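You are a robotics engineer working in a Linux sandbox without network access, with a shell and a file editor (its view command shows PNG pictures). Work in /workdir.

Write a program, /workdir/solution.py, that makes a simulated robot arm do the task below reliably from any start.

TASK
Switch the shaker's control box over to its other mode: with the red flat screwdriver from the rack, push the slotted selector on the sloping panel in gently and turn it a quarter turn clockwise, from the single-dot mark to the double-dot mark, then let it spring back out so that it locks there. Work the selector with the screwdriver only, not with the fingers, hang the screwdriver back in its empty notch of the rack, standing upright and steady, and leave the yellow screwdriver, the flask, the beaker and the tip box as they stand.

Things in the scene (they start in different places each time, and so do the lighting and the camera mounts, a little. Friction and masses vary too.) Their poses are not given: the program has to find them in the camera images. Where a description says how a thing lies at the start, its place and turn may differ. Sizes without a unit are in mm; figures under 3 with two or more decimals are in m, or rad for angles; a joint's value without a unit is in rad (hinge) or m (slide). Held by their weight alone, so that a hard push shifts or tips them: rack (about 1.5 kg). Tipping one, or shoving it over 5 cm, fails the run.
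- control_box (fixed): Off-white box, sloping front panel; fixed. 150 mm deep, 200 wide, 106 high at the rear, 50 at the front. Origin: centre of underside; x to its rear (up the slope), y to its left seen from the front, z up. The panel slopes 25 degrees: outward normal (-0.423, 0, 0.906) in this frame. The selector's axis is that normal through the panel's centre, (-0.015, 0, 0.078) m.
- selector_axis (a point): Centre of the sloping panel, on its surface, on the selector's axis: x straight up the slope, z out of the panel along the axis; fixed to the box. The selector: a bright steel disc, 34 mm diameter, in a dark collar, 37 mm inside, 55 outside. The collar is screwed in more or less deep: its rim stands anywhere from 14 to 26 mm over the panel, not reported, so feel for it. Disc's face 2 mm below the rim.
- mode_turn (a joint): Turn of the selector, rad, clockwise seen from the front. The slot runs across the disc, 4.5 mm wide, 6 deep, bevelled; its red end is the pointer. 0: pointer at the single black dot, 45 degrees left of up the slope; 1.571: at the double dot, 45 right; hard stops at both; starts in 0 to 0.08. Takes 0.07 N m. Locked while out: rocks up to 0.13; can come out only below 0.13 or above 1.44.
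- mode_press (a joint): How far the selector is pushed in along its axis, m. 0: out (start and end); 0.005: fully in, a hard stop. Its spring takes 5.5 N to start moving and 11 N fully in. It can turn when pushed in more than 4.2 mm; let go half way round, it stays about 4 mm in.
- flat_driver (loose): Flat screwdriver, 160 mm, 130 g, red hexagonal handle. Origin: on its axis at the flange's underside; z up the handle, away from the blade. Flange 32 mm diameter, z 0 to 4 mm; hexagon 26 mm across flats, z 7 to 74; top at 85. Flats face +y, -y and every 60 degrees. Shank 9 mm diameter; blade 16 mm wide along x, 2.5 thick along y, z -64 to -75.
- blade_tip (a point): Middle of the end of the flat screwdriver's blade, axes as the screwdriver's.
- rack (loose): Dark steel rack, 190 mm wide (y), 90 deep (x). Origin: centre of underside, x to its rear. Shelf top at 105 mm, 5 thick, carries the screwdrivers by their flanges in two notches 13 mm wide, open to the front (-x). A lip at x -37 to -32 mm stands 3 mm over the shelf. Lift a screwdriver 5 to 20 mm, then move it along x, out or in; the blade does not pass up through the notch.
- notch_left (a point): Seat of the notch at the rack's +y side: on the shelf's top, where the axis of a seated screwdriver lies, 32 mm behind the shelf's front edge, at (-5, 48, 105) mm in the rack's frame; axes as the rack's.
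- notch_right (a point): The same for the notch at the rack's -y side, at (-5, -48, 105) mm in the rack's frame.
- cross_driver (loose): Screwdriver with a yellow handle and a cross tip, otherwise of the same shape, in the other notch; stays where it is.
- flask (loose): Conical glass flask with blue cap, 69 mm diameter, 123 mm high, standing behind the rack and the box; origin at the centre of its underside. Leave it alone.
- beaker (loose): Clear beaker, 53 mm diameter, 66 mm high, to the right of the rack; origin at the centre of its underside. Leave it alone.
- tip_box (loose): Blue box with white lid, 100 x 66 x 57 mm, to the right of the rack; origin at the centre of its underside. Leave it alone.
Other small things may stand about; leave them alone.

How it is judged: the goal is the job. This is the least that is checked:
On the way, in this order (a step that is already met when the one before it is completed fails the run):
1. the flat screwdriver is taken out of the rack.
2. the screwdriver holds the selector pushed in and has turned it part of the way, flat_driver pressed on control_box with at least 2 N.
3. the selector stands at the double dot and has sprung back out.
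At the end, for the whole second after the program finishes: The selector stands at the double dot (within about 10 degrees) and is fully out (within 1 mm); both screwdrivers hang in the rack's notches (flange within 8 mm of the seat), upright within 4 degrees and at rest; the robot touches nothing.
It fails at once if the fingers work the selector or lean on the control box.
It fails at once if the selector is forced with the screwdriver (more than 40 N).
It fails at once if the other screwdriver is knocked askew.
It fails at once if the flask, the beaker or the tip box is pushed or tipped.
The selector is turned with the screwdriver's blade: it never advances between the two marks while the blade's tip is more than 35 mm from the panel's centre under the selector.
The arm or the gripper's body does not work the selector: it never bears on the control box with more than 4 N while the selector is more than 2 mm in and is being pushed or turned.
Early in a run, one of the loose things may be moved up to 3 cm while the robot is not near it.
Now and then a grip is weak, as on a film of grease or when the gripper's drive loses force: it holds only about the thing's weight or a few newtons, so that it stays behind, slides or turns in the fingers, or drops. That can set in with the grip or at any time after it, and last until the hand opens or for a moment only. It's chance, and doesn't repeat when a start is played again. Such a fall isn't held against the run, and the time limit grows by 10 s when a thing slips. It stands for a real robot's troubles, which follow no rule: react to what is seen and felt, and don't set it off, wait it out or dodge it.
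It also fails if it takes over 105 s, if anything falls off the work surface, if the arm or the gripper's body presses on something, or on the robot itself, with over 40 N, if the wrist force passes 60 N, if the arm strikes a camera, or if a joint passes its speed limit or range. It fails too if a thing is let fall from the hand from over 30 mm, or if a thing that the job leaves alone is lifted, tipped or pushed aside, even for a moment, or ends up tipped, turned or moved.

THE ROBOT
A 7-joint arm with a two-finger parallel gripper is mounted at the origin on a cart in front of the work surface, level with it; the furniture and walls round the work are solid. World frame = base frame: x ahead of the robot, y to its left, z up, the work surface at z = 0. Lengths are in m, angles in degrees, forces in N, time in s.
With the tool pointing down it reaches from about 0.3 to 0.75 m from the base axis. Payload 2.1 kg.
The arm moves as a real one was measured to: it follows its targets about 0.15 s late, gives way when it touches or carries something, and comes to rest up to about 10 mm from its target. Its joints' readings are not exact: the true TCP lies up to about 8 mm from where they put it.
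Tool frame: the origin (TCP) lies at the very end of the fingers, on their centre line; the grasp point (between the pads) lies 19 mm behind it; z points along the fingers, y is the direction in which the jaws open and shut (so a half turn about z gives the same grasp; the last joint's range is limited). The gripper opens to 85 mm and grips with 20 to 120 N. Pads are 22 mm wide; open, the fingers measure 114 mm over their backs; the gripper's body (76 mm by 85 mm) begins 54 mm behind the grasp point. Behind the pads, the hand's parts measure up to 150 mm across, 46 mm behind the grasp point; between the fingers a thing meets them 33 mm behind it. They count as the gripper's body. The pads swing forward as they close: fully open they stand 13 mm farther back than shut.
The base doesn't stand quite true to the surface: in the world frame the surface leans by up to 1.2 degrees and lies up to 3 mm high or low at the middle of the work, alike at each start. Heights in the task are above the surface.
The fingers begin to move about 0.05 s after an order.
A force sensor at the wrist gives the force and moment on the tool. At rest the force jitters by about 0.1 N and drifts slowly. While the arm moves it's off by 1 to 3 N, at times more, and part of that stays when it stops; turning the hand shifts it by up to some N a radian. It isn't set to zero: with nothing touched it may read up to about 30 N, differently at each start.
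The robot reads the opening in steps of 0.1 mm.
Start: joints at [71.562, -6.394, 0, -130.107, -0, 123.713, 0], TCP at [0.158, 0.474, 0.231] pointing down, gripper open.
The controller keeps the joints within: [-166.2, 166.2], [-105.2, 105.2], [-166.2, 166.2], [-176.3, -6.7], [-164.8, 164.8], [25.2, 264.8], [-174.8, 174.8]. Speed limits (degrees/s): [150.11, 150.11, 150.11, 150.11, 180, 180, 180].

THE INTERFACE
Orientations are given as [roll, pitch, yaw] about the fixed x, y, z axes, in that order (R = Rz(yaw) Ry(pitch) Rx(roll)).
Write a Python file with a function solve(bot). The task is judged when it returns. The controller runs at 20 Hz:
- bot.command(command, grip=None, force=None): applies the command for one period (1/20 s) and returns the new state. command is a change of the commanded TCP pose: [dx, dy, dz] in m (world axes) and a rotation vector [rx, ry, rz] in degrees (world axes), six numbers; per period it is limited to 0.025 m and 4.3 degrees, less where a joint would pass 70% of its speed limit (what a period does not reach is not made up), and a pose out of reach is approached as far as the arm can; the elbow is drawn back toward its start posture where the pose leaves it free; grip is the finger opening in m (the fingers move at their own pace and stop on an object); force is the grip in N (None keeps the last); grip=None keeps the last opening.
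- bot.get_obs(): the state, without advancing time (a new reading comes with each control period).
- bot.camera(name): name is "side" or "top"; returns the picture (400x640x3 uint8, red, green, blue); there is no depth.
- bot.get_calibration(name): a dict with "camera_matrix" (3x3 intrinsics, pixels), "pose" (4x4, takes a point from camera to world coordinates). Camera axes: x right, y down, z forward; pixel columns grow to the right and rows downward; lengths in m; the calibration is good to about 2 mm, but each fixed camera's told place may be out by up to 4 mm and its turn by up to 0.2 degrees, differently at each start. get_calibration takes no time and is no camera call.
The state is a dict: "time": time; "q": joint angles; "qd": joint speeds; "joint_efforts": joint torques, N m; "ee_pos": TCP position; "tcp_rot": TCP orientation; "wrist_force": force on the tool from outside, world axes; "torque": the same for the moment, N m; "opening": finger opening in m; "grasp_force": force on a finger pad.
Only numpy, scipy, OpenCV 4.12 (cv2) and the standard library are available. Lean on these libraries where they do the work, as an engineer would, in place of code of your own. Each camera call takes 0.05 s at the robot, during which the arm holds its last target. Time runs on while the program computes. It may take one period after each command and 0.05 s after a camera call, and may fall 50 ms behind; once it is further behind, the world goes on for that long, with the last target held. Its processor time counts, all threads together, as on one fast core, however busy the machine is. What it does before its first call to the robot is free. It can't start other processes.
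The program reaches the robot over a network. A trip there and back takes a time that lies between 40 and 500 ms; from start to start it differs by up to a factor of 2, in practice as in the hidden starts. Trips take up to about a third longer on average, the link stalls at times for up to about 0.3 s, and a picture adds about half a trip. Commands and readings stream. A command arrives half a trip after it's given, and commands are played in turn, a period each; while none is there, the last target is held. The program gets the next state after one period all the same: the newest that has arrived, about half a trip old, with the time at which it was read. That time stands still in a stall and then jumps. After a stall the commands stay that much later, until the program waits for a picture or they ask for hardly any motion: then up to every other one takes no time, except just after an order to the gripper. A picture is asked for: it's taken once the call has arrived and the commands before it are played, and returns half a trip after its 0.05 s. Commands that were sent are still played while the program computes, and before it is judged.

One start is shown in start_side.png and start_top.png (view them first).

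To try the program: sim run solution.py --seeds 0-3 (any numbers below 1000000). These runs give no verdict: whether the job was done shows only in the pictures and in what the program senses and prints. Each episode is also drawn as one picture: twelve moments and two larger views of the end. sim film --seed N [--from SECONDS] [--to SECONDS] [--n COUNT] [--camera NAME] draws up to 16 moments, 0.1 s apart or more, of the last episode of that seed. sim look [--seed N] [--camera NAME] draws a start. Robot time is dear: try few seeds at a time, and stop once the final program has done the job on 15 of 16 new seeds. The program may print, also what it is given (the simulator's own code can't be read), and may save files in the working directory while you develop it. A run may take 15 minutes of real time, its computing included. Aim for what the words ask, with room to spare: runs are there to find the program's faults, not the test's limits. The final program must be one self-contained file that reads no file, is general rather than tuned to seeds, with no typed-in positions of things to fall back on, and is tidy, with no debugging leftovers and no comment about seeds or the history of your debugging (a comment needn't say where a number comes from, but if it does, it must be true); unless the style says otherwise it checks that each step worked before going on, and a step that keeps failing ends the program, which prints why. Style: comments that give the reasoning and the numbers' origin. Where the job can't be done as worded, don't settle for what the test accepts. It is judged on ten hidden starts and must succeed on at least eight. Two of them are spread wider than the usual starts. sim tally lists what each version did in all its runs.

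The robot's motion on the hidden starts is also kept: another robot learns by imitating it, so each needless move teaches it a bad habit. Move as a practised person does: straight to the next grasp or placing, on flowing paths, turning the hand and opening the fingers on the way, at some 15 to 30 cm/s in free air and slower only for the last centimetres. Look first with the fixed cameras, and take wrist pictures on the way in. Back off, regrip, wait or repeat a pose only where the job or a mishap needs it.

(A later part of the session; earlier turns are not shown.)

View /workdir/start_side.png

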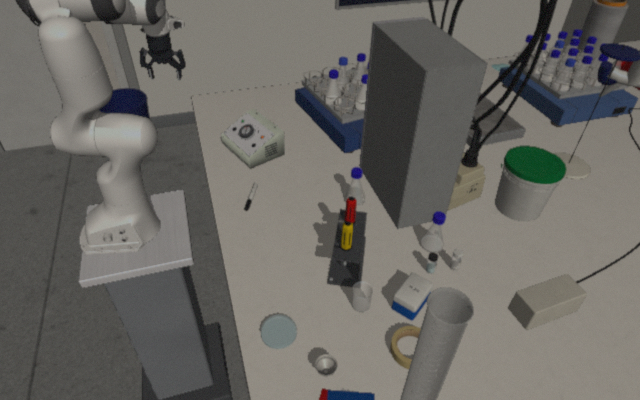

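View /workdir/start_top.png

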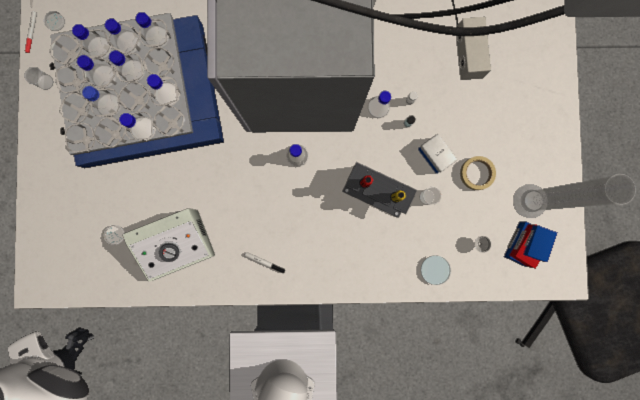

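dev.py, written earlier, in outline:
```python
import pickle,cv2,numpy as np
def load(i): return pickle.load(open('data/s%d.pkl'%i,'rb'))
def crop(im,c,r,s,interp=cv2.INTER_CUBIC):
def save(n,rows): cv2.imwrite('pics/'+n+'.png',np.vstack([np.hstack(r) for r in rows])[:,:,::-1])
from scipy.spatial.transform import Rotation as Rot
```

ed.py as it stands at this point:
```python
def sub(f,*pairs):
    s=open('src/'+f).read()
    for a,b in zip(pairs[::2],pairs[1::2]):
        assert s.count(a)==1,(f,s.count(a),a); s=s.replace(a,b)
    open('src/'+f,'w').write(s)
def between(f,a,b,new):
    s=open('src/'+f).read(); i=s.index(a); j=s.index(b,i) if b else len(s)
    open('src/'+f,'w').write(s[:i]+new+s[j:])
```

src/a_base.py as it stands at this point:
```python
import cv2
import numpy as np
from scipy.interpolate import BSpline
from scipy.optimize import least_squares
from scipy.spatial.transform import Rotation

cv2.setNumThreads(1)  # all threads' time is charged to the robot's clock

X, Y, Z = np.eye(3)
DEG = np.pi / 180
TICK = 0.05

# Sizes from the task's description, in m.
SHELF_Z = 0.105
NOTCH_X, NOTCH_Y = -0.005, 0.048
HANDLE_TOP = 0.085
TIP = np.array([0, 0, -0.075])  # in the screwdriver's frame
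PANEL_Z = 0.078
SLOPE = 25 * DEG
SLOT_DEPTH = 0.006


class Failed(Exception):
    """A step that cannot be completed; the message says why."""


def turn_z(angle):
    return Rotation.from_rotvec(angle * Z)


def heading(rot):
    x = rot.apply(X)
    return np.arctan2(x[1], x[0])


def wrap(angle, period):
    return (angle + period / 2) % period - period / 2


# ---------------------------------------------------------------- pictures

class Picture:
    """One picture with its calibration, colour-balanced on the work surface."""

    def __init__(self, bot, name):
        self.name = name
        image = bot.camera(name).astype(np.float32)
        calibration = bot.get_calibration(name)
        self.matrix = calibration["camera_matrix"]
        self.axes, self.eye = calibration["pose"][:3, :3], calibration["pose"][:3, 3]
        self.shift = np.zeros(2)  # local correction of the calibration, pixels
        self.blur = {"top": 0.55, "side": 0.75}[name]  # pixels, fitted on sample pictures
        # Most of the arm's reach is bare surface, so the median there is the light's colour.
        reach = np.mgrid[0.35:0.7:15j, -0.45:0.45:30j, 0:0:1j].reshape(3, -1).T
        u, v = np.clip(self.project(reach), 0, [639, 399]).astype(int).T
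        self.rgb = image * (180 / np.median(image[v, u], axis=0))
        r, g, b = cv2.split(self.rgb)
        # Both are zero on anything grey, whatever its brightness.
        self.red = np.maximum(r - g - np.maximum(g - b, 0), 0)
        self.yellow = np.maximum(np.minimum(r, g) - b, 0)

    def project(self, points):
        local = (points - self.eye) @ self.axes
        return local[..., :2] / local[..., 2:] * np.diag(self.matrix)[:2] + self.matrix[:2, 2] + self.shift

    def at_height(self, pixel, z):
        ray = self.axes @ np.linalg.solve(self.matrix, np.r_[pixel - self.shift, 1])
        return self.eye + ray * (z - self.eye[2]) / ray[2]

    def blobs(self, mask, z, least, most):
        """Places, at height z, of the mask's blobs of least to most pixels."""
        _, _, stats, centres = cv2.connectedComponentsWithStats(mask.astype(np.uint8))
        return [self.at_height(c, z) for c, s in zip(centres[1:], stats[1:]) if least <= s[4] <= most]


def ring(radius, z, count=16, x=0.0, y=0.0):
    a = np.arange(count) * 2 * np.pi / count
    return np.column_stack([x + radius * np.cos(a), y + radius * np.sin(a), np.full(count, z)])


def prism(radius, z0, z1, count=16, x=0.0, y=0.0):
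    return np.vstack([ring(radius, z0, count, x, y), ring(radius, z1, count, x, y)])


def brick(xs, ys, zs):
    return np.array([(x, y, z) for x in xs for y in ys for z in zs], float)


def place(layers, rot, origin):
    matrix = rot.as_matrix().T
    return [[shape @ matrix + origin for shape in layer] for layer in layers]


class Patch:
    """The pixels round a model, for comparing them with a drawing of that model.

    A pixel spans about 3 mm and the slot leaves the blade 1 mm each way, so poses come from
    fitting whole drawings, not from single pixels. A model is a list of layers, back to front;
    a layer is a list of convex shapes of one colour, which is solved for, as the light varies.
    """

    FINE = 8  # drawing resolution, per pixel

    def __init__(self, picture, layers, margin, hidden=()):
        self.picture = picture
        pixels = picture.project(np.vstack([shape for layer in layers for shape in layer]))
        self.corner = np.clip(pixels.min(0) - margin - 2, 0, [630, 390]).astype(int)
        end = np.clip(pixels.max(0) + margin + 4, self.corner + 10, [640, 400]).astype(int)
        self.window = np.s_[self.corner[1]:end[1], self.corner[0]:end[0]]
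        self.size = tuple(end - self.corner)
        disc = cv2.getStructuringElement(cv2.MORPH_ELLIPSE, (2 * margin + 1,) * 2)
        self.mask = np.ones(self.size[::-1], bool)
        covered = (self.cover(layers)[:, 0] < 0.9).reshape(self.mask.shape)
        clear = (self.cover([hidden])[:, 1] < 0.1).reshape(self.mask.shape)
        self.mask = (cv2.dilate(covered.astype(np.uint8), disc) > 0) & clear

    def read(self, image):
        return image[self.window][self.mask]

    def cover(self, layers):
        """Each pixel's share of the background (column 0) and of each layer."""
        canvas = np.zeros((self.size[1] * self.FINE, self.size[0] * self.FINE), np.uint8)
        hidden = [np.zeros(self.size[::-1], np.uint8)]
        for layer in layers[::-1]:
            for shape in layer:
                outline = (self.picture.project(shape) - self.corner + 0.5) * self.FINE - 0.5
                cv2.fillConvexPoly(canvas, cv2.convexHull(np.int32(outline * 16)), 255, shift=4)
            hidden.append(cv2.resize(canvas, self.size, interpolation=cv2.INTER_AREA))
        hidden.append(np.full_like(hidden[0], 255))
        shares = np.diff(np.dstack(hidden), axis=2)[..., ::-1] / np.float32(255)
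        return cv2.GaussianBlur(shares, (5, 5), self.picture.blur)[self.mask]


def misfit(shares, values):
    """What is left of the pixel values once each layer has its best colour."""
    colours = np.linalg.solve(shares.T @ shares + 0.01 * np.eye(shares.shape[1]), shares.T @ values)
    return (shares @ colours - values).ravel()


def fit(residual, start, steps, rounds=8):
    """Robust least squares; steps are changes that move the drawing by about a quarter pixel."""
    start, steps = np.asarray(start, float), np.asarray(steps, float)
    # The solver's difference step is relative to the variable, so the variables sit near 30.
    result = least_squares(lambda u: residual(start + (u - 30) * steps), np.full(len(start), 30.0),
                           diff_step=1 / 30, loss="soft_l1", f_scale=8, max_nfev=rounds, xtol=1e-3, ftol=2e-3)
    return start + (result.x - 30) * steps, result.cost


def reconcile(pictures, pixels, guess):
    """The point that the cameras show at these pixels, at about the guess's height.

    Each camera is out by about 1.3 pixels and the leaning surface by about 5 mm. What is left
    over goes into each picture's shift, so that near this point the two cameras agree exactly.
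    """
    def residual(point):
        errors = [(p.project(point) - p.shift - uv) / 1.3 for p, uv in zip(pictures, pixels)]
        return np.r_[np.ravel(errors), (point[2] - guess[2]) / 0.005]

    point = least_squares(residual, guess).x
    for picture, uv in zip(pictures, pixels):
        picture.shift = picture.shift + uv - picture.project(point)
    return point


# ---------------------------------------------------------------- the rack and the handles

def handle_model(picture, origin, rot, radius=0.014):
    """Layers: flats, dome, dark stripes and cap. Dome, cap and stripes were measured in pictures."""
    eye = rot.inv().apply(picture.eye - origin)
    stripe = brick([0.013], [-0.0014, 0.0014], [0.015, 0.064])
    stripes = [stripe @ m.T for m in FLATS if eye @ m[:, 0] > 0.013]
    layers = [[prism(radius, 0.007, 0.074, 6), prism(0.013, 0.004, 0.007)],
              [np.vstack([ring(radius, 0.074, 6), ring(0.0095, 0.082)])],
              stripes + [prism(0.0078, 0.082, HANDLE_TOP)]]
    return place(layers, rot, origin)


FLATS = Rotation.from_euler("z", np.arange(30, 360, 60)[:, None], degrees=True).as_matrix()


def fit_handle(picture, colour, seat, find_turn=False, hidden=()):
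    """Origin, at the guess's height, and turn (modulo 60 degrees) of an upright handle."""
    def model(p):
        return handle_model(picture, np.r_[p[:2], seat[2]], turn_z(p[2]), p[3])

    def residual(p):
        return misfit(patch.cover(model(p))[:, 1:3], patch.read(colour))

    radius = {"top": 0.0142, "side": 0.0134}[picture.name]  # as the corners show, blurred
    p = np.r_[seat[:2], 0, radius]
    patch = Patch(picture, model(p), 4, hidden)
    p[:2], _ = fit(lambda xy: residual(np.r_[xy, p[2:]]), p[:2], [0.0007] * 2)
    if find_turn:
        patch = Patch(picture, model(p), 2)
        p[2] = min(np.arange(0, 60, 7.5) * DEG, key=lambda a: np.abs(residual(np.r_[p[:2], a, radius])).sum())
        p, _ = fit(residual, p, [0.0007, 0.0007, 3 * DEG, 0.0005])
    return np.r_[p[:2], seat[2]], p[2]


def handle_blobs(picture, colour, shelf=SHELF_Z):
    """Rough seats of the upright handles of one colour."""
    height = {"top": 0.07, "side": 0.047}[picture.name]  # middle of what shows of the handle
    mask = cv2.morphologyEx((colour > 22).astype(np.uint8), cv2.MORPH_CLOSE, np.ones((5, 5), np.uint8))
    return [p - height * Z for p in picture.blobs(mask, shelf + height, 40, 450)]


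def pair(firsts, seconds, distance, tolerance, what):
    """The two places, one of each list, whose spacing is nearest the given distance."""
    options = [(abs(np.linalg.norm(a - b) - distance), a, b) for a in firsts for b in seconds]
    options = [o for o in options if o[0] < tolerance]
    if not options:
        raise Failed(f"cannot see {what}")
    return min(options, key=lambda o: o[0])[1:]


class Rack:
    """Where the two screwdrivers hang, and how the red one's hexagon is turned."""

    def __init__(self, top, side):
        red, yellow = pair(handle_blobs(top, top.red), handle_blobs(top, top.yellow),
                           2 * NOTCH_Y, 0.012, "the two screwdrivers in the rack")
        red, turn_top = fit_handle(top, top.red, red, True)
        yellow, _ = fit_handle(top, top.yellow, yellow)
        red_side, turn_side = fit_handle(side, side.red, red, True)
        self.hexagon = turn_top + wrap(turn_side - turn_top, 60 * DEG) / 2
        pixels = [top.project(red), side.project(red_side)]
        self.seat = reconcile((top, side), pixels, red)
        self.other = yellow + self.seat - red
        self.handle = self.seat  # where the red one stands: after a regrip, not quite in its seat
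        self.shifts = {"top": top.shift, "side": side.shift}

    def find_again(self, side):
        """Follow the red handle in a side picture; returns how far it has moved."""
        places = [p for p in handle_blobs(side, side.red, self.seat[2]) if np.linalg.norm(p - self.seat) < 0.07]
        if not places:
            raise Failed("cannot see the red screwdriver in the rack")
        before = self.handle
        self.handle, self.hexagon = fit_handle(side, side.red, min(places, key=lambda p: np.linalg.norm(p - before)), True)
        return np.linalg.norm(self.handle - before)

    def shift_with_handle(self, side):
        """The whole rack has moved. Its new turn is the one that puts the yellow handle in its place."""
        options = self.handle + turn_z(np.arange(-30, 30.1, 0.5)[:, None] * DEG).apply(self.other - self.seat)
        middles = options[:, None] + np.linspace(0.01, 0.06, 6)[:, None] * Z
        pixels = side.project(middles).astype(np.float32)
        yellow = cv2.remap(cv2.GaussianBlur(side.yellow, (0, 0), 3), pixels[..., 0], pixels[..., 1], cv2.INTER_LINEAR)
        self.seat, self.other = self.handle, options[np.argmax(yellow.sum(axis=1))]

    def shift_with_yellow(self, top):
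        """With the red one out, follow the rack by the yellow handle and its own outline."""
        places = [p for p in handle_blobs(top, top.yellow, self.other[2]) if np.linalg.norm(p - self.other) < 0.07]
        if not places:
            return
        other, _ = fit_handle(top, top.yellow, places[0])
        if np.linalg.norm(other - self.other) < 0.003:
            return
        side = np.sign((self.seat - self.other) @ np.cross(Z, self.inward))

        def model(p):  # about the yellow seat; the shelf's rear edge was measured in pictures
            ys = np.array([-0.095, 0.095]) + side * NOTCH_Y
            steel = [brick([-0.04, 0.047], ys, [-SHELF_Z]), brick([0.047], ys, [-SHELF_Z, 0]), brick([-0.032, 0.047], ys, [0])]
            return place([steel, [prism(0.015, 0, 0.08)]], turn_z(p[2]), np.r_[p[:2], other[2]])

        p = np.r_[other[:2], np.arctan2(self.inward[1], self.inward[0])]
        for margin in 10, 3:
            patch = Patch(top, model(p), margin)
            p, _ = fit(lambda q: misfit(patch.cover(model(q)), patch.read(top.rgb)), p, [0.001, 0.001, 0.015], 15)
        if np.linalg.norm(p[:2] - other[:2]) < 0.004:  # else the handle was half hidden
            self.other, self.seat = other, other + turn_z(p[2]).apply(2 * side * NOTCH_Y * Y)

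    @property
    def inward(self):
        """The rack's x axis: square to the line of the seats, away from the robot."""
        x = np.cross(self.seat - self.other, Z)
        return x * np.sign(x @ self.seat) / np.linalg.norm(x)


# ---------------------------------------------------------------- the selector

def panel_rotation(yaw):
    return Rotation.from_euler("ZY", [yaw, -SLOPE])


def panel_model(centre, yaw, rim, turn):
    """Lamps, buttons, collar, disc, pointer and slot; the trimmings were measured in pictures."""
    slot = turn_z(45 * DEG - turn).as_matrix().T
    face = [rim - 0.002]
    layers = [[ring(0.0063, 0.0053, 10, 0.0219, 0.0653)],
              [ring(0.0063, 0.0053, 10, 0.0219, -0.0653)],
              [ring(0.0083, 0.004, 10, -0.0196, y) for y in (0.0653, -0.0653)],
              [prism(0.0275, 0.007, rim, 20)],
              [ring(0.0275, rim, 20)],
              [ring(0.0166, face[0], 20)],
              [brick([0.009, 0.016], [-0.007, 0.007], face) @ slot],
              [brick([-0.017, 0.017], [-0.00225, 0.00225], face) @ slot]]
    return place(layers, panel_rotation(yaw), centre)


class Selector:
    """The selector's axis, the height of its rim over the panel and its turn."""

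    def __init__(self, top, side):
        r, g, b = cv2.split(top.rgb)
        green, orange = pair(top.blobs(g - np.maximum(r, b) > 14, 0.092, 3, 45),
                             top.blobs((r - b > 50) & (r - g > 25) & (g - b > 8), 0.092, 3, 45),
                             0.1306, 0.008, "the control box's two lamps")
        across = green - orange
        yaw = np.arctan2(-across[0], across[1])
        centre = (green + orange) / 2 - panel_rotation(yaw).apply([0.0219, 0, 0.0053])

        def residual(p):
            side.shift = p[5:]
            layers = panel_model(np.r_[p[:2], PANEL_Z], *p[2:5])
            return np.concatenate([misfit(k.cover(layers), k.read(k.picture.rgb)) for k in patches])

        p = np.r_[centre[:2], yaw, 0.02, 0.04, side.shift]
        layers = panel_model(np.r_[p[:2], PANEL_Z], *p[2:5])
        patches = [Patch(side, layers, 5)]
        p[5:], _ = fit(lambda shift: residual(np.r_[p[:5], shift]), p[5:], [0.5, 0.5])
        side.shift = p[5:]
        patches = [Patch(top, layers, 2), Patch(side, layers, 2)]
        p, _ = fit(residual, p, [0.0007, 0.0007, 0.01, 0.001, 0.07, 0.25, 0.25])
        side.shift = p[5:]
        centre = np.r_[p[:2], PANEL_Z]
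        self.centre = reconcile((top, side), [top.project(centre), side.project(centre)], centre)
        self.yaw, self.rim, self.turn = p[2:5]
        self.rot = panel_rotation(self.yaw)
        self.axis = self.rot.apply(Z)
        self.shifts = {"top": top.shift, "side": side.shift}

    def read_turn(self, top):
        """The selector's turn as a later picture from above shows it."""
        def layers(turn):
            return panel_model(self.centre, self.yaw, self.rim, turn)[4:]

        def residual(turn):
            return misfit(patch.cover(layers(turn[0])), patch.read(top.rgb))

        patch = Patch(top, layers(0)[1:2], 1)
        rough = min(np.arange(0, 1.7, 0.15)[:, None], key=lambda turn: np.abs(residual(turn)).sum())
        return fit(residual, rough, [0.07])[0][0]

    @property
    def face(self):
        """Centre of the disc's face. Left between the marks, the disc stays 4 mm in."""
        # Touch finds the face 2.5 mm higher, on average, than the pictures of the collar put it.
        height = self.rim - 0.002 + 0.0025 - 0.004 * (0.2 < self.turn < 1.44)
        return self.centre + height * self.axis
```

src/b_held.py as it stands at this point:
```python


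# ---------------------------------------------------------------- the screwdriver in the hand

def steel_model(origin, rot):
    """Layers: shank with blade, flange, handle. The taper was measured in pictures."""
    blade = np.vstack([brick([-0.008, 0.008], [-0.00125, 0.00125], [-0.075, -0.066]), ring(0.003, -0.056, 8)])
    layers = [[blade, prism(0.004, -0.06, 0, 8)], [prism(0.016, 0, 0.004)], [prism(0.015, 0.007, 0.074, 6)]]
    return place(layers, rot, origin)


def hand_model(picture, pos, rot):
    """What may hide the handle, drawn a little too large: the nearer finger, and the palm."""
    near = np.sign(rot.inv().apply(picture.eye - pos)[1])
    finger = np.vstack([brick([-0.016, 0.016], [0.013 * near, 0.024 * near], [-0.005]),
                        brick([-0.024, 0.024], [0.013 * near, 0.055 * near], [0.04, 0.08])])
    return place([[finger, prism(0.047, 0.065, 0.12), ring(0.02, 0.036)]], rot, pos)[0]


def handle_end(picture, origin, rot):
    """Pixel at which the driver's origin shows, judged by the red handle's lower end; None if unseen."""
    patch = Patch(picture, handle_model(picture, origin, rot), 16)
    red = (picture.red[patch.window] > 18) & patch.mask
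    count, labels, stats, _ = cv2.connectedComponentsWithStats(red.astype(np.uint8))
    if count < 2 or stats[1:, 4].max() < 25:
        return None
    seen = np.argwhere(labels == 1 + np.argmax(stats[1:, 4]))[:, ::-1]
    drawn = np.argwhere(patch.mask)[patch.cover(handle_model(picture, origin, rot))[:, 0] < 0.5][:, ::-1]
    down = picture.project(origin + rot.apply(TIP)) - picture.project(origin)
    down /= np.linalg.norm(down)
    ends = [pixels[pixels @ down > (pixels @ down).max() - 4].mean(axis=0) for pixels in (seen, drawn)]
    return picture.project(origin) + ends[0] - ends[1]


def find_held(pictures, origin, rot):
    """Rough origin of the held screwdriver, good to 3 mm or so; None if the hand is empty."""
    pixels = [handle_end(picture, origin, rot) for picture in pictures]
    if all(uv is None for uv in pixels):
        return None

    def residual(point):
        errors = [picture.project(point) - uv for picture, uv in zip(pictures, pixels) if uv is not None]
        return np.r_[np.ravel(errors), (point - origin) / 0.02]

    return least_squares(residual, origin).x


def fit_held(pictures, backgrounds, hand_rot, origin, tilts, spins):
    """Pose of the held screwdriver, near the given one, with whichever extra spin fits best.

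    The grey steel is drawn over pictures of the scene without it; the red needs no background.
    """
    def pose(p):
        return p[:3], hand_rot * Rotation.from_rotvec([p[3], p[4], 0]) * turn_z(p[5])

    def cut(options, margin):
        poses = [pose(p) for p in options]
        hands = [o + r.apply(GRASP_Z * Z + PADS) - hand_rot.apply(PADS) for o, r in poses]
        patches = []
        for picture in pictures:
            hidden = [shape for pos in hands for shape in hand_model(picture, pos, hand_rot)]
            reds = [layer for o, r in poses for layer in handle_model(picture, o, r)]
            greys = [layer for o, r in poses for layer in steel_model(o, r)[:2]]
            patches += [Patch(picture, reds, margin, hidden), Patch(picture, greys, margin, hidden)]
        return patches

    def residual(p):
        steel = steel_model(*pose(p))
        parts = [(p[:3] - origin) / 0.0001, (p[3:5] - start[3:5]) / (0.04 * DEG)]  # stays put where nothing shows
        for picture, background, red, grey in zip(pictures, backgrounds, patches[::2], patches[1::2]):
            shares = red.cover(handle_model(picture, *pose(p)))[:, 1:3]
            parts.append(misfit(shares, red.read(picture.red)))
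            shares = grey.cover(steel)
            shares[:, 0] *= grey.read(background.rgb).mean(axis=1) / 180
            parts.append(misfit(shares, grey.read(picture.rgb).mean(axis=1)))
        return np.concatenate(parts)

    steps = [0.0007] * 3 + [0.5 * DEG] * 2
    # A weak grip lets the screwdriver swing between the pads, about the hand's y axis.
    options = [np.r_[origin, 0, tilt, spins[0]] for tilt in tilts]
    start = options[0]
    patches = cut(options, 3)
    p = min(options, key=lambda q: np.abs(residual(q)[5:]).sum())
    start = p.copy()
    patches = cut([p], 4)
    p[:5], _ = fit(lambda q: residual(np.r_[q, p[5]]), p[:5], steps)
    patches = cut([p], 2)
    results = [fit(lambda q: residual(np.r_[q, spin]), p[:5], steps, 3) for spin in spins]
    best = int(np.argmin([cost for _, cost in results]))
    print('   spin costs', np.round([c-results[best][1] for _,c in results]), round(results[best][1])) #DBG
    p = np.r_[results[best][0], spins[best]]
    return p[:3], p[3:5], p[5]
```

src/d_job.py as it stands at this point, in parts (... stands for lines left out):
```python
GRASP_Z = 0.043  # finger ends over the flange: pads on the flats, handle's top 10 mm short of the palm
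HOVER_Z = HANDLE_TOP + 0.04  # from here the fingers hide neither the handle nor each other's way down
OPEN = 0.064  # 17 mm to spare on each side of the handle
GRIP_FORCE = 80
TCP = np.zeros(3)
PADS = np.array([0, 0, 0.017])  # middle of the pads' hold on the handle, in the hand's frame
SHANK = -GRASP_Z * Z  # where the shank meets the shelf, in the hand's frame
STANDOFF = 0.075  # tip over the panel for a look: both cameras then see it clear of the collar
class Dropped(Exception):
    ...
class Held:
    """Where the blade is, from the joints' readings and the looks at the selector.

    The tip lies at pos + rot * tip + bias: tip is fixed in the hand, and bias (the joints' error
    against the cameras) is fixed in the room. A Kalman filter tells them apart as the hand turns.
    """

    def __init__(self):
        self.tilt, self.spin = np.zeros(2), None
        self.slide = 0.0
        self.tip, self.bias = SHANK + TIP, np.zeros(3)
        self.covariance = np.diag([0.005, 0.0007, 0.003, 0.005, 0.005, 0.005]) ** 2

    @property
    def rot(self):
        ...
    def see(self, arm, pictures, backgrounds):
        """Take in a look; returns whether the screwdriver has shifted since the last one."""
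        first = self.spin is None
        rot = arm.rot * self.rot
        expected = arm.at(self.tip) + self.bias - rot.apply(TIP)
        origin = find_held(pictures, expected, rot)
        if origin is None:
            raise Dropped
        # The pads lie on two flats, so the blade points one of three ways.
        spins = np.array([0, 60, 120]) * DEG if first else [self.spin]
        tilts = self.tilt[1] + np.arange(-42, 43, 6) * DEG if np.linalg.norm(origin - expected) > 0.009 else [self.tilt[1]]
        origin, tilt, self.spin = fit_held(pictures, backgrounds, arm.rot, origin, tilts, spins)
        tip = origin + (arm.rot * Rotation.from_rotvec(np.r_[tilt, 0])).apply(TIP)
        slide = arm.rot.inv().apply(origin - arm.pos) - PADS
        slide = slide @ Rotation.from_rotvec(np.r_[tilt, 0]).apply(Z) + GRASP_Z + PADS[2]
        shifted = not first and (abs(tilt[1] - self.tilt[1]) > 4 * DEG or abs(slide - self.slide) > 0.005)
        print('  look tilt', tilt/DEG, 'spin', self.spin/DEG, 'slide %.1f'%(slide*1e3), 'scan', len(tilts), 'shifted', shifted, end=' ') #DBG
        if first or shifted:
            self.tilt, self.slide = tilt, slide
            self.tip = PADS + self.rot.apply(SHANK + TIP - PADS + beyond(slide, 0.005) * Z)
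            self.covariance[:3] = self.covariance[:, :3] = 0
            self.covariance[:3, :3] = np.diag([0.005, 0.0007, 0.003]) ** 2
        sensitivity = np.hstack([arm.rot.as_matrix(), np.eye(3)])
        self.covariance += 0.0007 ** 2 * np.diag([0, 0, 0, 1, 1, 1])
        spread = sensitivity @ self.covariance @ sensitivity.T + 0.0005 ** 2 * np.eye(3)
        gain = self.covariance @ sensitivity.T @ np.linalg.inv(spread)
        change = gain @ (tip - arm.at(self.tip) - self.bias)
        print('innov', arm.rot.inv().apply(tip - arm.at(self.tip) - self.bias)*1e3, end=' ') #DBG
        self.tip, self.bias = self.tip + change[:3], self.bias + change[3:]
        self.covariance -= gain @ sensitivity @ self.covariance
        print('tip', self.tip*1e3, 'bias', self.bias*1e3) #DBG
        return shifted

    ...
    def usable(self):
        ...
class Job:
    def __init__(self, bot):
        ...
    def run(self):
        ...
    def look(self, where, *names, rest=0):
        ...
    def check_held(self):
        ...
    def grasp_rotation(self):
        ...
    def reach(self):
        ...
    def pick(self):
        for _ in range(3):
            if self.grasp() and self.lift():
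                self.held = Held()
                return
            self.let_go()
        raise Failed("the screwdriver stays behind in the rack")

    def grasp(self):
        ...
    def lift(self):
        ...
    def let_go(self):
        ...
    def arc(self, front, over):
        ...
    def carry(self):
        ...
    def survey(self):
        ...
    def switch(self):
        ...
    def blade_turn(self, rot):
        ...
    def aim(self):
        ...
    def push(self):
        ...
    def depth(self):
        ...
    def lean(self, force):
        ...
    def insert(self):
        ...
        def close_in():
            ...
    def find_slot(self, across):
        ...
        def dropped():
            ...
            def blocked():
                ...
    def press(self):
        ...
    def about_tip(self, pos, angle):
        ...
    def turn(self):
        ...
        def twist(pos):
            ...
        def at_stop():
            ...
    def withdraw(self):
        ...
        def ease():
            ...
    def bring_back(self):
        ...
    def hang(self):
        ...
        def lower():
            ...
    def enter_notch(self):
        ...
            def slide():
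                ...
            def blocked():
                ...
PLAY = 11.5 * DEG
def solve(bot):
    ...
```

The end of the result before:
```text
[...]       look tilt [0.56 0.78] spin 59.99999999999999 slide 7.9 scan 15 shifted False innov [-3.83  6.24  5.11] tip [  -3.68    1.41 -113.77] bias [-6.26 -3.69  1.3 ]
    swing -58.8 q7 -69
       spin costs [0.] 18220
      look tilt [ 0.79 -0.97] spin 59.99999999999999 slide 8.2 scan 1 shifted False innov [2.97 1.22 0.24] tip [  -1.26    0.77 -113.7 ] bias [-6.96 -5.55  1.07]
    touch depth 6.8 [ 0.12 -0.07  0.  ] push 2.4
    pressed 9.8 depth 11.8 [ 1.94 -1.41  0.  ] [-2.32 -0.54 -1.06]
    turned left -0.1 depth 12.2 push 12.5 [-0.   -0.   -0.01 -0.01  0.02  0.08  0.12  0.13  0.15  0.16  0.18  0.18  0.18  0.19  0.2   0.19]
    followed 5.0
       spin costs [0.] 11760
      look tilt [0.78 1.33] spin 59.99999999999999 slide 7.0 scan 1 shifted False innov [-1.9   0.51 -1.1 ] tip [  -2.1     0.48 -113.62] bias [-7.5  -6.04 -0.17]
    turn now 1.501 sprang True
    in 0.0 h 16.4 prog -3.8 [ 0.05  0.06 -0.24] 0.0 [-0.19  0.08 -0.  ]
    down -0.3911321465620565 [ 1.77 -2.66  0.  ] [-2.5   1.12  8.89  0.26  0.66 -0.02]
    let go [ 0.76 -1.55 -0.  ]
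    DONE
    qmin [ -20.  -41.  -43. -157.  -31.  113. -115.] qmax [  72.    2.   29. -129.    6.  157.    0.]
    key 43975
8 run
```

```bash
cd /workdir; cat > rp.py <<'E'
from dev import *
import glob,sys,time
src=''.join(open('src/'+f).read() for f in ('a_base.py','b_held.py','c_arm.py','d_job.py'))
exec('\n'.join(l for l in src.split('\n') if not l.endswith('#DBG')))
class B:
    def __init__(s,d,i): s.d=d; s.i=i
    def camera(s,n): return s.d['pics'][s.i]['im']
    def get_calibration(s,n): return s.d['cal'][n]
def pic(d,i): return Picture(B(d,i),d['pics'][i]['name'])
class FA:
    def __init__(s,o): s.pos=o['ee_pos']; s.rot=Rot.from_euler('xyz',o['tcp_rot'],degrees=True)*Rot.from_rotvec([np.pi,0,0])
    def at(s,p): return s.pos+s.rot.apply(p)
def draw(k,O,R,z=-.01,r=26,s=6):
    c0=k.project(O+R.apply([0,0,z])); im=crop(np.uint8(np.clip(k.rgb*1.2,0,255)),c0,r,s,cv2.INTER_NEAREST)
    for l in steel_model(O,R):
        for sh in l: cv2.polylines(im,[cv2.convexHull(np.int32(((k.project(sh)-np.int32(c0)+r+.5)*s-.5)*16))],True,(0,255,255),1,cv2.LINE_AA,4)
    return im
if __name__=='__main__':
  tiles=[]
  for f in sorted(glob.glob('data/%s*.pkl'%sys.argv[1])):
    d=pickle.load(open(f,'rb')); top,side=pic(d,0),pic(d,1); r=Rack(top,side); s=Selector(top,side)
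    I=[i for i,p in enumerate(d['pics']) if i>1 and p['name']=='top' and p['tag'] in('switch','aim')]
    h=Held(); out=[]
    # truth: tip on the slot's line at the end of the press
    L=[l for l in d['log'] if l['tag']=='press']
    if not L: continue
    a1=FA(L[-1]); slot=s.rot*turn_z(45*DEG-s.turn)
    for i in I:
        if d['pics'][i]['obs']['time']>L[-1]['time']: break
        T,S=pic(d,i),pic(d,i+1); S.shift=s.shifts['side']; T.shift=s.shifts['top']; a=FA(d['pics'][i+1]['obs'])
        t=time.process_time(); h.see(a,[T,S],[top,side]); t=time.process_time()-t; R=a.rot*h.rot; O=a.at(h.tip)+h.bias-R.apply(TIP)
        if i==I[0]: tiles+=[draw(T,O,R),draw(S,O,R)]; cv2.putText(tiles[-2],f[5:-4],(5,20),0,.6,(255,255,0),2)
    print(f,'tip in slot frame',slot.inv().apply(a1.at(h.tip)+h.bias-s.face)*1e3,h.tilt/DEG,h.spin/DEG//1,'%.2f'%t)
  tiles=tiles[:36]; tiles+=[tiles[0]*0]*(-len(tiles)%6); save('z',[tiles[i:i+6] for i in range(0,len(tiles),6)])
E
OMP_NUM_THREADS=1 python3 rp.py 'r[23]_'
```

View /workdir/pics/z.png

```text
data/r2_44652.pkl tip in slot frame [  0.66  -0.92 -12.58] [-0.6   0.72] 59.0 0.31
data/r2_45989.pkl tip in slot frame [-24.9    1.7  -13.91] [-0.33 23.42] 0.0 0.54
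data/r2_46203.pkl tip in slot frame [-0.03  0.11 -9.48] [-0.44 -0.38] 119.0 0.29
data/r2_46215.pkl tip in slot frame [  0.73   0.65 -11.39] [ 0.28 -0.41] 119.0 0.46
data/r3_43393.pkl tip in slot frame [  1.18  -1.65 -11.58] [0.63 2.95] 59.0 0.19
data/r3_43654.pkl tip in slot frame [  1.06  -0.57 -10.61] [1.14 2.28] 59.0 0.39
data/r3_43757.pkl tip in slot frame [ -0.02  -0.66 -10.82] [0.23 0.32] 59.0 0.25
data/r3_43975.pkl tip in slot frame [  1.94  -1.41 -11.85] [0.56 0.78] 59.0 0.22
data/r3_44623.pkl tip in slot frame [  1.16  -0.08 -11.14] [ 1.11 -0.3 ] 119.0 0.46
data/r3_45001.pkl tip in slot frame [ -3.09   3.98 -12.29] [0.15 0.18] 119.0 0.43
data/r3_46395.pkl tip in slot frame [  0.11  -0.84 -11.35] [0.75 1.17] 59.0 0.30
data/r3_46400.pkl tip in slot frame [ 1.07 -0.45 -8.95] [1.08 1.12] 119.0 0.40
```

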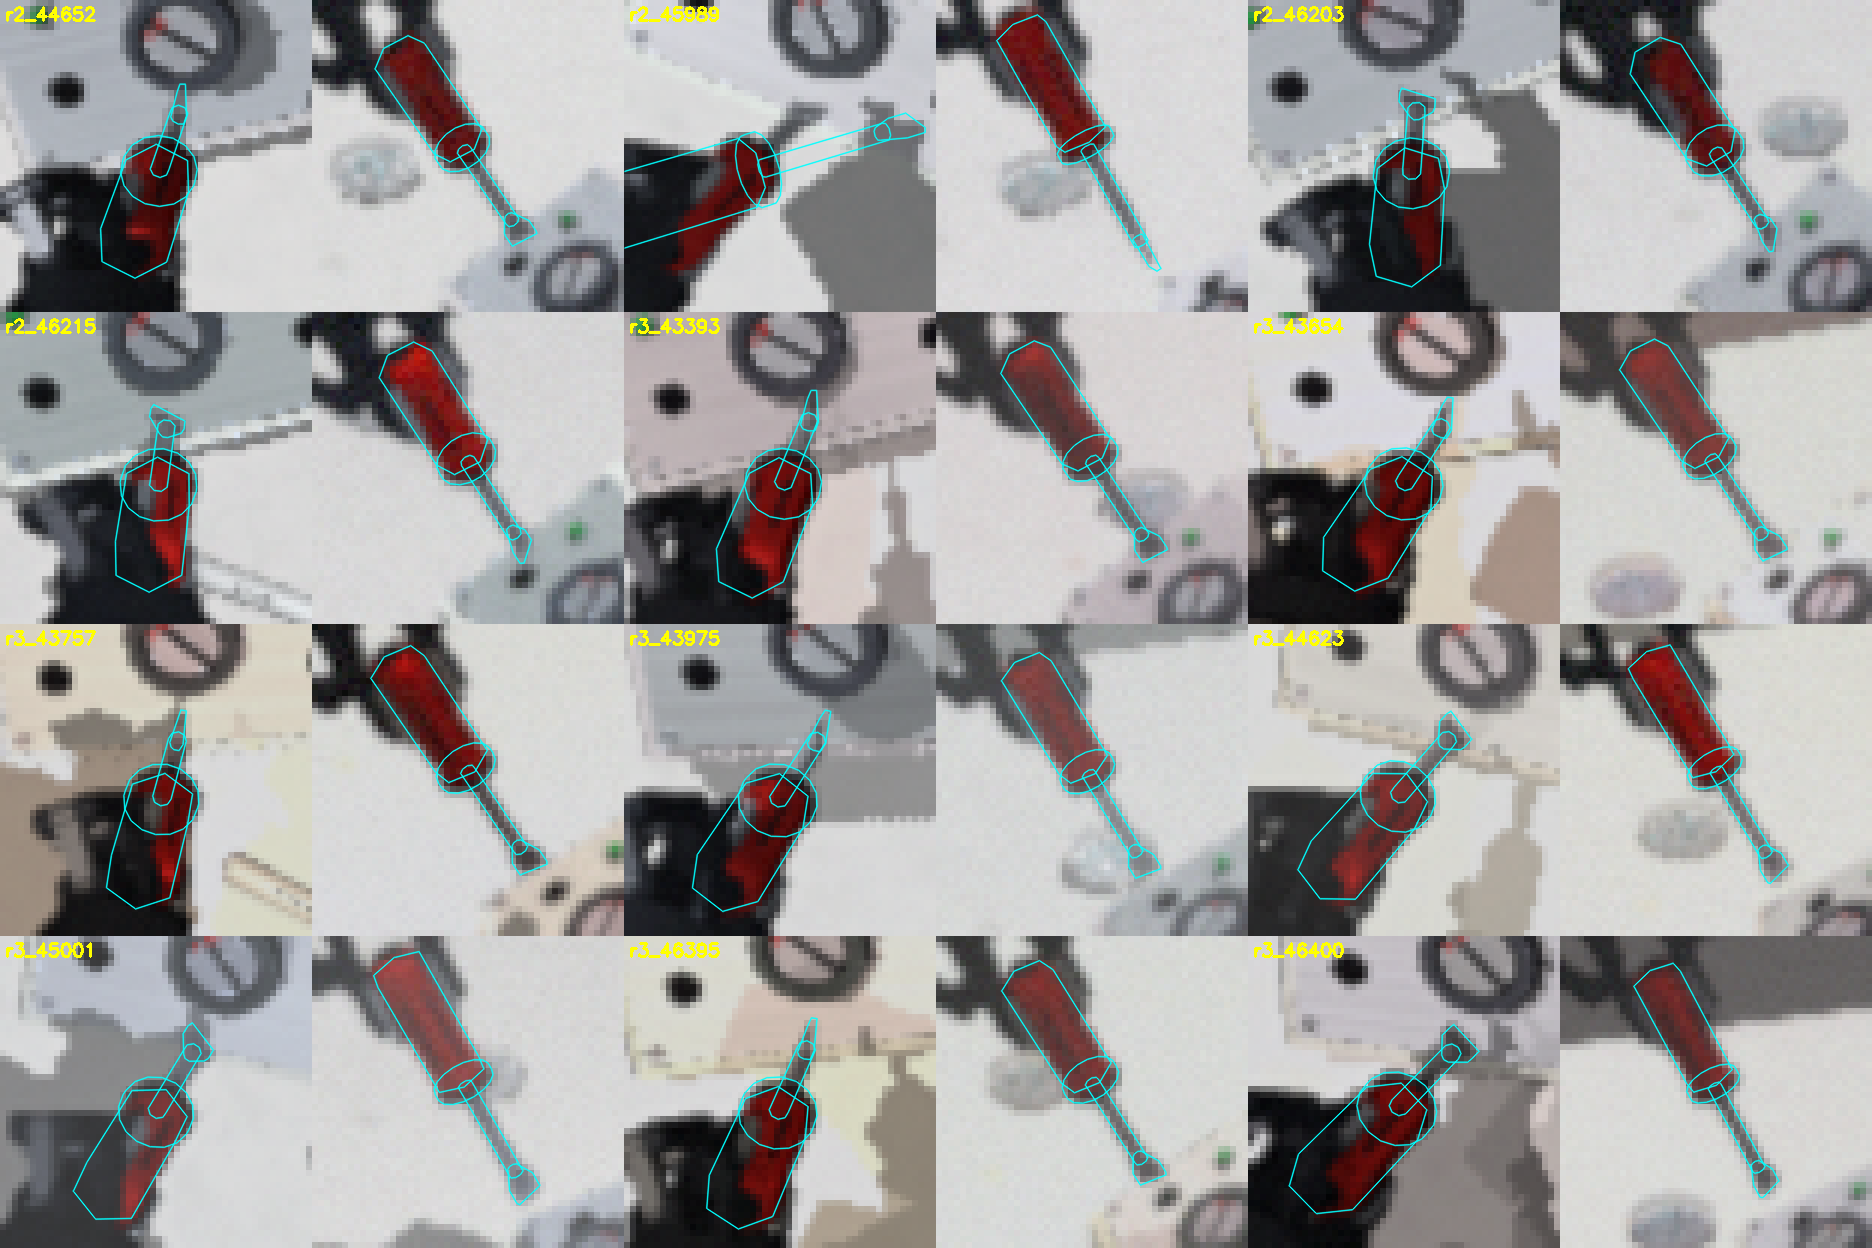

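```bash
cd /workdir; python3 - <<'E'
from ed import *
sub('a_base.py','''        r, g, b = cv2.split(self.rgb)
        # Both''','''        r, g, b = cv2.split(self.rgb)
        self.grey = (r + g + b) / 3 + 1
        # Both''')
between('b_held.py','def fit_held',None,'''def find_tilt(pictures, backgrounds, hand_rot, origin, likely):
    """Rough swing between the pads, about the hand's y axis, from the lie of handle and shank."""
    tilts = likely + np.arange(-16, 17, 2) * DEG
    axes = hand_rot.apply(np.c_[np.sin(tilts), 0 * tilts, np.cos(tilts)])
    score = np.zeros(len(tilts))
    for picture, background in zip(pictures, backgrounds):
        # The shank is a thin dark line that was not there before; the arm's shadow is broad.
        thin = cv2.morphologyEx(picture.grey / background.grey, cv2.MORPH_BLACKHAT, np.ones((7, 7), np.uint8))
        for image, heights in (thin / 0.3, np.linspace(-0.07, -0.03, 9)), (picture.red / 30, np.linspace(0.01, 0.07, 9)):
            pixels = picture.project(origin + axes[:, None] * heights[:, None]).astype(np.float32)
            score += np.minimum(cv2.remap(image, pixels[..., 0], pixels[..., 1], cv2.INTER_LINEAR), 1).mean(axis=1)
    return tilts, score


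def fit_held(pictures, backgrounds, hand_rot, origin, tilt, spins):
    """Origin and tilt of the held screwdriver, near the given ones, and the spin that fits best.

    The grey steel is drawn over the first pictures of the scene; the red needs no background.
    """
    def pose(p):
        return p[:3], hand_rot * Rotation.from_rotvec([p[3], p[4], 0]) * turn_z(p[5])

    def cut(p, margin, gap):
        o, r = pose(p)
        hand_pos = o + r.apply(GRASP_Z * Z + PADS) - hand_rot.apply(PADS)
        views = []
        for picture, background in zip(pictures, backgrounds):
            hidden = hand_model(picture, hand_pos, hand_rot)
            red = Patch(picture, handle_model(picture, o, r), margin, hidden)
            grey = Patch(picture, steel_model(o, r)[:2], margin + gap, hidden)
            # The arm casts new shadows. They are read beside the screwdriver and continued under it.
            light = (picture.grey / background.grey)[grey.window]
            unknown = grey.outline(steel_model(o, r) + [[prism(0.008, -0.075, -0.064) @ r.as_matrix().T + o]], gap)
            light = cv2.inpaint(np.uint8(np.clip(light * 128, 0, 255)), unknown.astype(np.uint8), 2, cv2.INPAINT_NS) / 128
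            views.append((picture, red, grey, (light * background.grey[grey.window])[grey.mask]))
        return views

    def residual(p):
        o, r = pose(p)
        steel = steel_model(o, r)
        parts = [(p[:5] - start[:5]) / STIFF]  # stays put where nothing shows
        for picture, red, grey, behind in views:
            parts.append(misfit(red.cover(handle_model(picture, o, r))[:, 1:3], red.read(picture.red)))
            shares = grey.cover(steel)
            parts.append(misfit(shares[:, 1:], grey.read(picture.grey) - shares[:, 0] * behind))
        return np.concatenate(parts)

    steps = [0.0007] * 3 + [0.5 * DEG] * 2
    start = np.r_[origin, 0, tilt, spins[0]]
    p = start.copy()
    views = cut(p, 3, GAPS[0])
    p[:5], _ = fit(lambda q: residual(np.r_[q, p[5]]), p[:5], steps)
    views = cut(p, 2, GAPS[1])
    results = [fit(lambda q: residual(np.r_[q, spin]), p[:5], steps, 3) for spin in spins]
    best = int(np.argmin([cost for _, cost in results]))
    print('   spin costs', np.round([c-results[best][1] for _,c in results]), round(results[best][1])) #DBG
    return results[best][0][:3], results[best][0][3:], spins[best]
GAPS=(3,2); STIFF=np.array([.0001]*3+[.04*DEG]*2)
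''')
between('a_base.py','        disc = cv2.getStruct','    def read(','''        self.mask = self.outline(layers, margin) & ~self.outline([hidden], 0)

    def outline(self, layers, margin):
        """The window's pixels that lie on the layers or within the margin of them."""
        disc = cv2.getStructuringElement(cv2.MORPH_ELLIPSE, (2 * margin + 1,) * 2)
        return cv2.dilate(np.uint8(self.draw(layers)[..., 0] < 0.8), disc) > 0

''')
sub('a_base.py','''    def cover(self, layers):
''','''    def cover(self, layers):
        return self.draw(layers)[self.mask]

    def draw(self, layers):
''','self.picture.blur)[self.mask]','self.picture.blur)')
between('d_job.py','        tilts = self.tilt[1] +','        tip = origin +','''        off = arm.rot.inv().apply(origin - expected)[0]
        tilts, score = find_tilt(pictures, backgrounds, arm.rot, origin, self.tilt[1] - np.arctan(beyond(off, 0.006) / (GRASP_Z + PADS[2])))
        tilt = tilts[np.argmax(score)]
        if score.max() < np.interp(self.tilt[1], tilts, score) + 0.3:
            tilt = self.tilt[1]
        self.dbg = tilts[np.argmax(score)]/DEG, tilt/DEG, score.max(), np.interp(self.tilt[1], tilts, score)
        origin, tilt, self.spin = fit_held(pictures, backgrounds, arm.rot, origin, tilt, spins)
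        self.raw = tilt
''')
sub('d_job.py',"'scan', len(tilts), ","'scan', np.round(self.dbg,2), ",'''    def __init__(self):
        self.tilt, self.spin = np.zeros(2), None''','''    def __init__(self, tilt):
        self.tilt, self.spin = np.array([0, tilt]), None''','self.held = Held()','self.held = Held(self.grasp_tilt)')
s=open('rp.py').read()
s=s.replace("h=Held(); out=[]","g=FA([l for l in d['log'] if l['tag']=='grasp'][-1]); gt=g.rot.inv().apply(Z)[0]; h=Held(gt); out=[]")
s=s.replace("""        if d['pics'][i]['obs']['time']>L[-1]['time']: break
""","""        if d['pics'][i]['obs']['time']>L[-1]['time'] and e is None: e=slot.inv().apply(a1.at(h.tip)+h.bias-s.face)*1e3
""").replace("    for i in I:","    e=None\n    for i in I:").replace("        if i==I[0]:","        out.append('[%.1f %.1f | %.0f %.0f %.1f %.1f]'%(*(h.raw/DEG),*h.dbg))\n        if i==I[0]:")
s=s.replace("print(f,'tip in slot frame',slot.inv().apply(a1.at(h.tip)+h.bias-s.face)*1e3,h.tilt/DEG,h.spin/DEG//1,'%.2f'%t)","print(f[5:-4],e,'gt %.1f'%(gt/DEG),*out,round(h.spin/DEG),'%.2f'%t)")
s=s.replace("  tiles=[]\n","  tiles=[]\n  if len(sys.argv)>2: exec(sys.argv[2])\n")
open('rp.py','w').write(s)
E
export OMP_NUM_THREADS=1; python3 rp.py 'r[23]_' 'GAPS=(3,1)' > o1 & python3 rp.py 'r[23]_' 'STIFF[3:]=.008*DEG' > o2 & python3 rp.py 'r[23]_' >o3; wait; cat o1; echo; cat o2; echo; cat o3
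```

```text
r2_44652 [  0.69  -0.85 -12.46] gt -0.9 [-0.6 0.8 | -1 -1 4.0 4.0] [-0.1 -0.2 | -5 -5 4.0 3.4] [-0.3 0.7 | -11 1 3.0 2.8] 60 0.29
r2_45989 [  4.64  -0.27 -15.74] gt 0.4 [1.5 2.6 | 2 0 4.0 4.0] [0.7 3.0 | -1 -1 3.0 2.6] [-1.3 3.1 | 3 3 3.9 3.9] 0 0.36
r2_46203 [-0.08  0.11 -9.95] gt -1.0 [-0.2 -0.0 | -5 -1 3.8 3.6] [-0.3 0.8 | 4 -0 3.2 3.1] 120 0.32
r2_46215 [  1.49   1.58 -11.44] gt -0.8 [0.2 -1.2 | -5 -1 4.0 3.9] [0.1 0.8 | 5 -1 2.8 2.7] 120 0.22
r3_43393 [  0.89  -0.9  -11.24] gt 0.5 [0.5 2.8 | 3 1 3.9 3.9] [-0.1 1.6 | -1 -1 4.0 3.6] [0.0 4.0 | -1 3 3.5 3.3] 60 0.34
r3_43654 [  1.18  -0.43 -10.4 ] gt 0.5 [1.1 2.4 | 2 1 4.0 4.0] [0.4 1.0 | -4 -4 4.0 3.6] [0.9 3.1 | 0 2 2.8 2.8] 60 0.24
r3_43757 [ -0.53  -0.9  -10.59] gt -0.4 [0.3 0.2 | -4 -0 3.8 3.6] [-0.4 -1.1 | -6 -6 3.9 3.4] [0.4 0.5 | 2 0 2.7 2.6] 60 0.26
r3_43975 [  1.84  -1.27 -11.59] gt -0.5 [0.7 0.9 | 2 -0 3.8 3.7] [0.7 -1.3 | -5 -5 3.7 3.1] [0.8 1.7 | 3 1 2.8 2.7] 60 0.23
r3_44623 [  0.91  -0.32 -11.1 ] gt -0.0 [1.1 0.0 | 0 -0 4.0 4.0] [-1.1 0.2 | 2 0 3.3 3.3] 120 0.23
r3_45001 [ -3.97   2.65 -11.35] gt -0.9 [0.2 1.0 | -3 -1 3.4 3.2] [-0.4 1.7 | 1 1 2.8 2.8] 120 0.30
r3_46395 [  0.17  -0.88 -10.92] gt -0.2 [1.0 0.9 | -0 -0 4.0 4.0] [0.3 -0.6 | -5 -5 4.0 3.4] [1.0 1.2 | -1 1 3.0 2.9] 60 0.23
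r3_46400 [ 1.78 -0.17 -9.7 ] gt -1.2 [0.7 0.8 | 1 -1 4.0 4.0] [-0.1 0.9 | 5 1 3.4 3.3] 120 0.16

r2_44652 [  0.42  -0.33 -12.34] gt -0.9 [-0.8 -0.7 | -1 -1 4.0 4.0] [-0.0 -0.5 | -5 -5 3.9 3.5] [0.6 -2.3 | -7 -7 3.1 2.7] 60 0.32
r2_45989 [  4.68  -0.41 -15.58] gt 0.4 [1.5 2.1 | 2 0 4.0 4.0] [0.6 3.0 | 0 2 3.0 2.7] [-1.1 2.7 | 4 2 3.9 3.9] 0 0.28
r2_46203 [-0.27  0.53 -9.85] gt -1.0 [0.0 -0.3 | -5 -1 3.8 3.6] [-0.0 0.5 | 4 -0 3.2 3.1] 120 0.29
r2_46215 [  1.17   0.88 -11.36] gt -0.8 [0.1 -0.7 | -5 -1 4.0 3.9] [0.0 0.5 | -3 -1 2.9 2.7] 120 0.29
r3_43393 [  0.45  -0.29 -11.35] gt 0.5 [0.0 2.4 | 3 1 3.9 3.9] [-0.1 1.2 | -2 -2 4.0 3.7] [0.2 2.5 | 0 2 3.4 3.3] 60 0.20
r3_43654 [  1.14  -0.17 -10.25] gt 0.5 [1.1 2.2 | 2 1 4.0 4.0] [0.1 0.6 | -4 -4 4.0 3.6] [0.6 3.2 | -2 2 2.9 2.8] 60 0.21
r3_43757 [ -0.88  -0.88 -10.39] gt -0.4 [0.0 -0.4 | -4 -0 3.8 3.6] [-0.2 -1.1 | -6 -6 3.9 3.5] [0.4 -0.2 | 2 -0 2.7 2.6] 60 0.33
r3_43975 [  2.21  -0.27 -11.92] gt -0.5 [0.3 -0.3 | 2 -0 3.8 3.7] [0.3 -1.6 | -4 -4 3.6 3.3] [-0.0 3.5 | 4 4 2.7 2.4] 60 0.28
r3_44623 [  1.    -0.44 -11.44] gt -0.0 [1.0 -0.0 | 0 -0 4.0 4.0] [-0.6 0.2 | 2 -0 3.3 3.3] 120 0.19
r3_45001 [ -2.78   4.23 -11.97] gt -0.9 [0.0 -0.5 | -3 -1 3.4 3.2] [-0.0 1.7 | 1 -1 2.8 2.7] 120 0.29
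r3_46395 [  0.12  -0.51 -11.06] gt -0.2 [0.8 0.3 | -0 -0 4.0 4.0] [0.2 -0.8 | -6 -6 4.0 3.5] [0.8 0.6 | -2 0 2.9 2.9] 60 0.17
r3_46400 [  2.44   0.71 -10.08] gt -1.2 [0.7 0.1 | 1 -1 4.0 4.0] [0.0 0.7 | 4 0 3.4 3.3] 120 0.20

r2_44652 [  0.66  -0.43 -12.57] gt -0.9 [-0.6 0.6 | -1 -1 4.0 4.0] [-0.2 -0.5 | -5 -5 4.0 3.4] [-0.4 0.8 | -9 1 3.0 2.8] 60 0.18
r2_45989 [  4.66  -0.31 -15.7 ] gt 0.4 [1.5 2.6 | 2 0 4.0 4.0] [0.8 2.9 | -1 -1 3.0 2.6] [-1.3 3.2 | 7 3 3.9 3.8] 0 0.20
r2_46203 [ -0.23  -0.03 -10.1 ] gt -1.0 [-0.2 0.2 | -5 -1 3.8 3.6] [-0.3 0.8 | 4 0 3.2 3.1] 120 0.28
r2_46215 [  1.49   1.58 -11.44] gt -0.8 [0.2 -1.2 | -5 -1 4.0 3.9] [0.2 0.8 | 5 -1 2.8 2.7] 120 0.24
r3_43393 [  1.04  -1.26 -11.41] gt 0.5 [0.3 3.2 | 3 1 3.9 3.9] [0.0 2.2 | -1 -1 4.0 3.6] [0.3 3.8 | -1 3 3.4 3.3] 60 0.30
r3_43654 [  1.11  -0.38 -10.24] gt 0.5 [1.0 2.6 | 2 1 4.0 4.0] [0.3 0.9 | -3 -3 4.0 3.6] [1.0 3.2 | 1 3 2.8 2.8] 60 0.38
r3_43757 [ -0.59  -0.86 -10.42] gt -0.4 [0.2 -0.1 | -4 -0 3.8 3.6] [-0.4 -1.1 | -6 -6 3.9 3.4] [0.5 0.7 | 2 -0 2.7 2.6] 60 0.22
r3_43975 [  2.1   -1.24 -11.7 ] gt -0.5 [0.6 0.7 | 2 -0 3.8 3.7] [0.6 -1.1 | -5 -5 3.7 3.2] [0.5 1.6 | 3 1 2.7 2.6] 60 0.24
r3_44623 [  0.87  -0.26 -11.24] gt -0.0 [1.1 -0.0 | 0 -0 4.0 4.0] [-0.9 0.2 | -0 -0 3.3 3.3] 120 0.19
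r3_45001 [ -3.86   2.56 -11.58] gt -0.9 [0.0 1.0 | -3 -1 3.4 3.2] [-0.3 1.8 | 1 1 2.8 2.8] 120 0.22
r3_46395 [  0.19  -0.77 -11.01] gt -0.2 [0.9 0.8 | -0 -0 4.0 4.0] [0.3 -0.6 | -5 -5 4.0 3.4] [1.3 0.8 | -1 1 2.9 2.9] 60 0.19
r3_46400 [ 1.86  0.14 -9.78] gt -1.2 [0.9 0.7 | 1 -1 4.0 4.0] [0.0 0.8 | 5 1 3.4 3.3] 120 0.28
```

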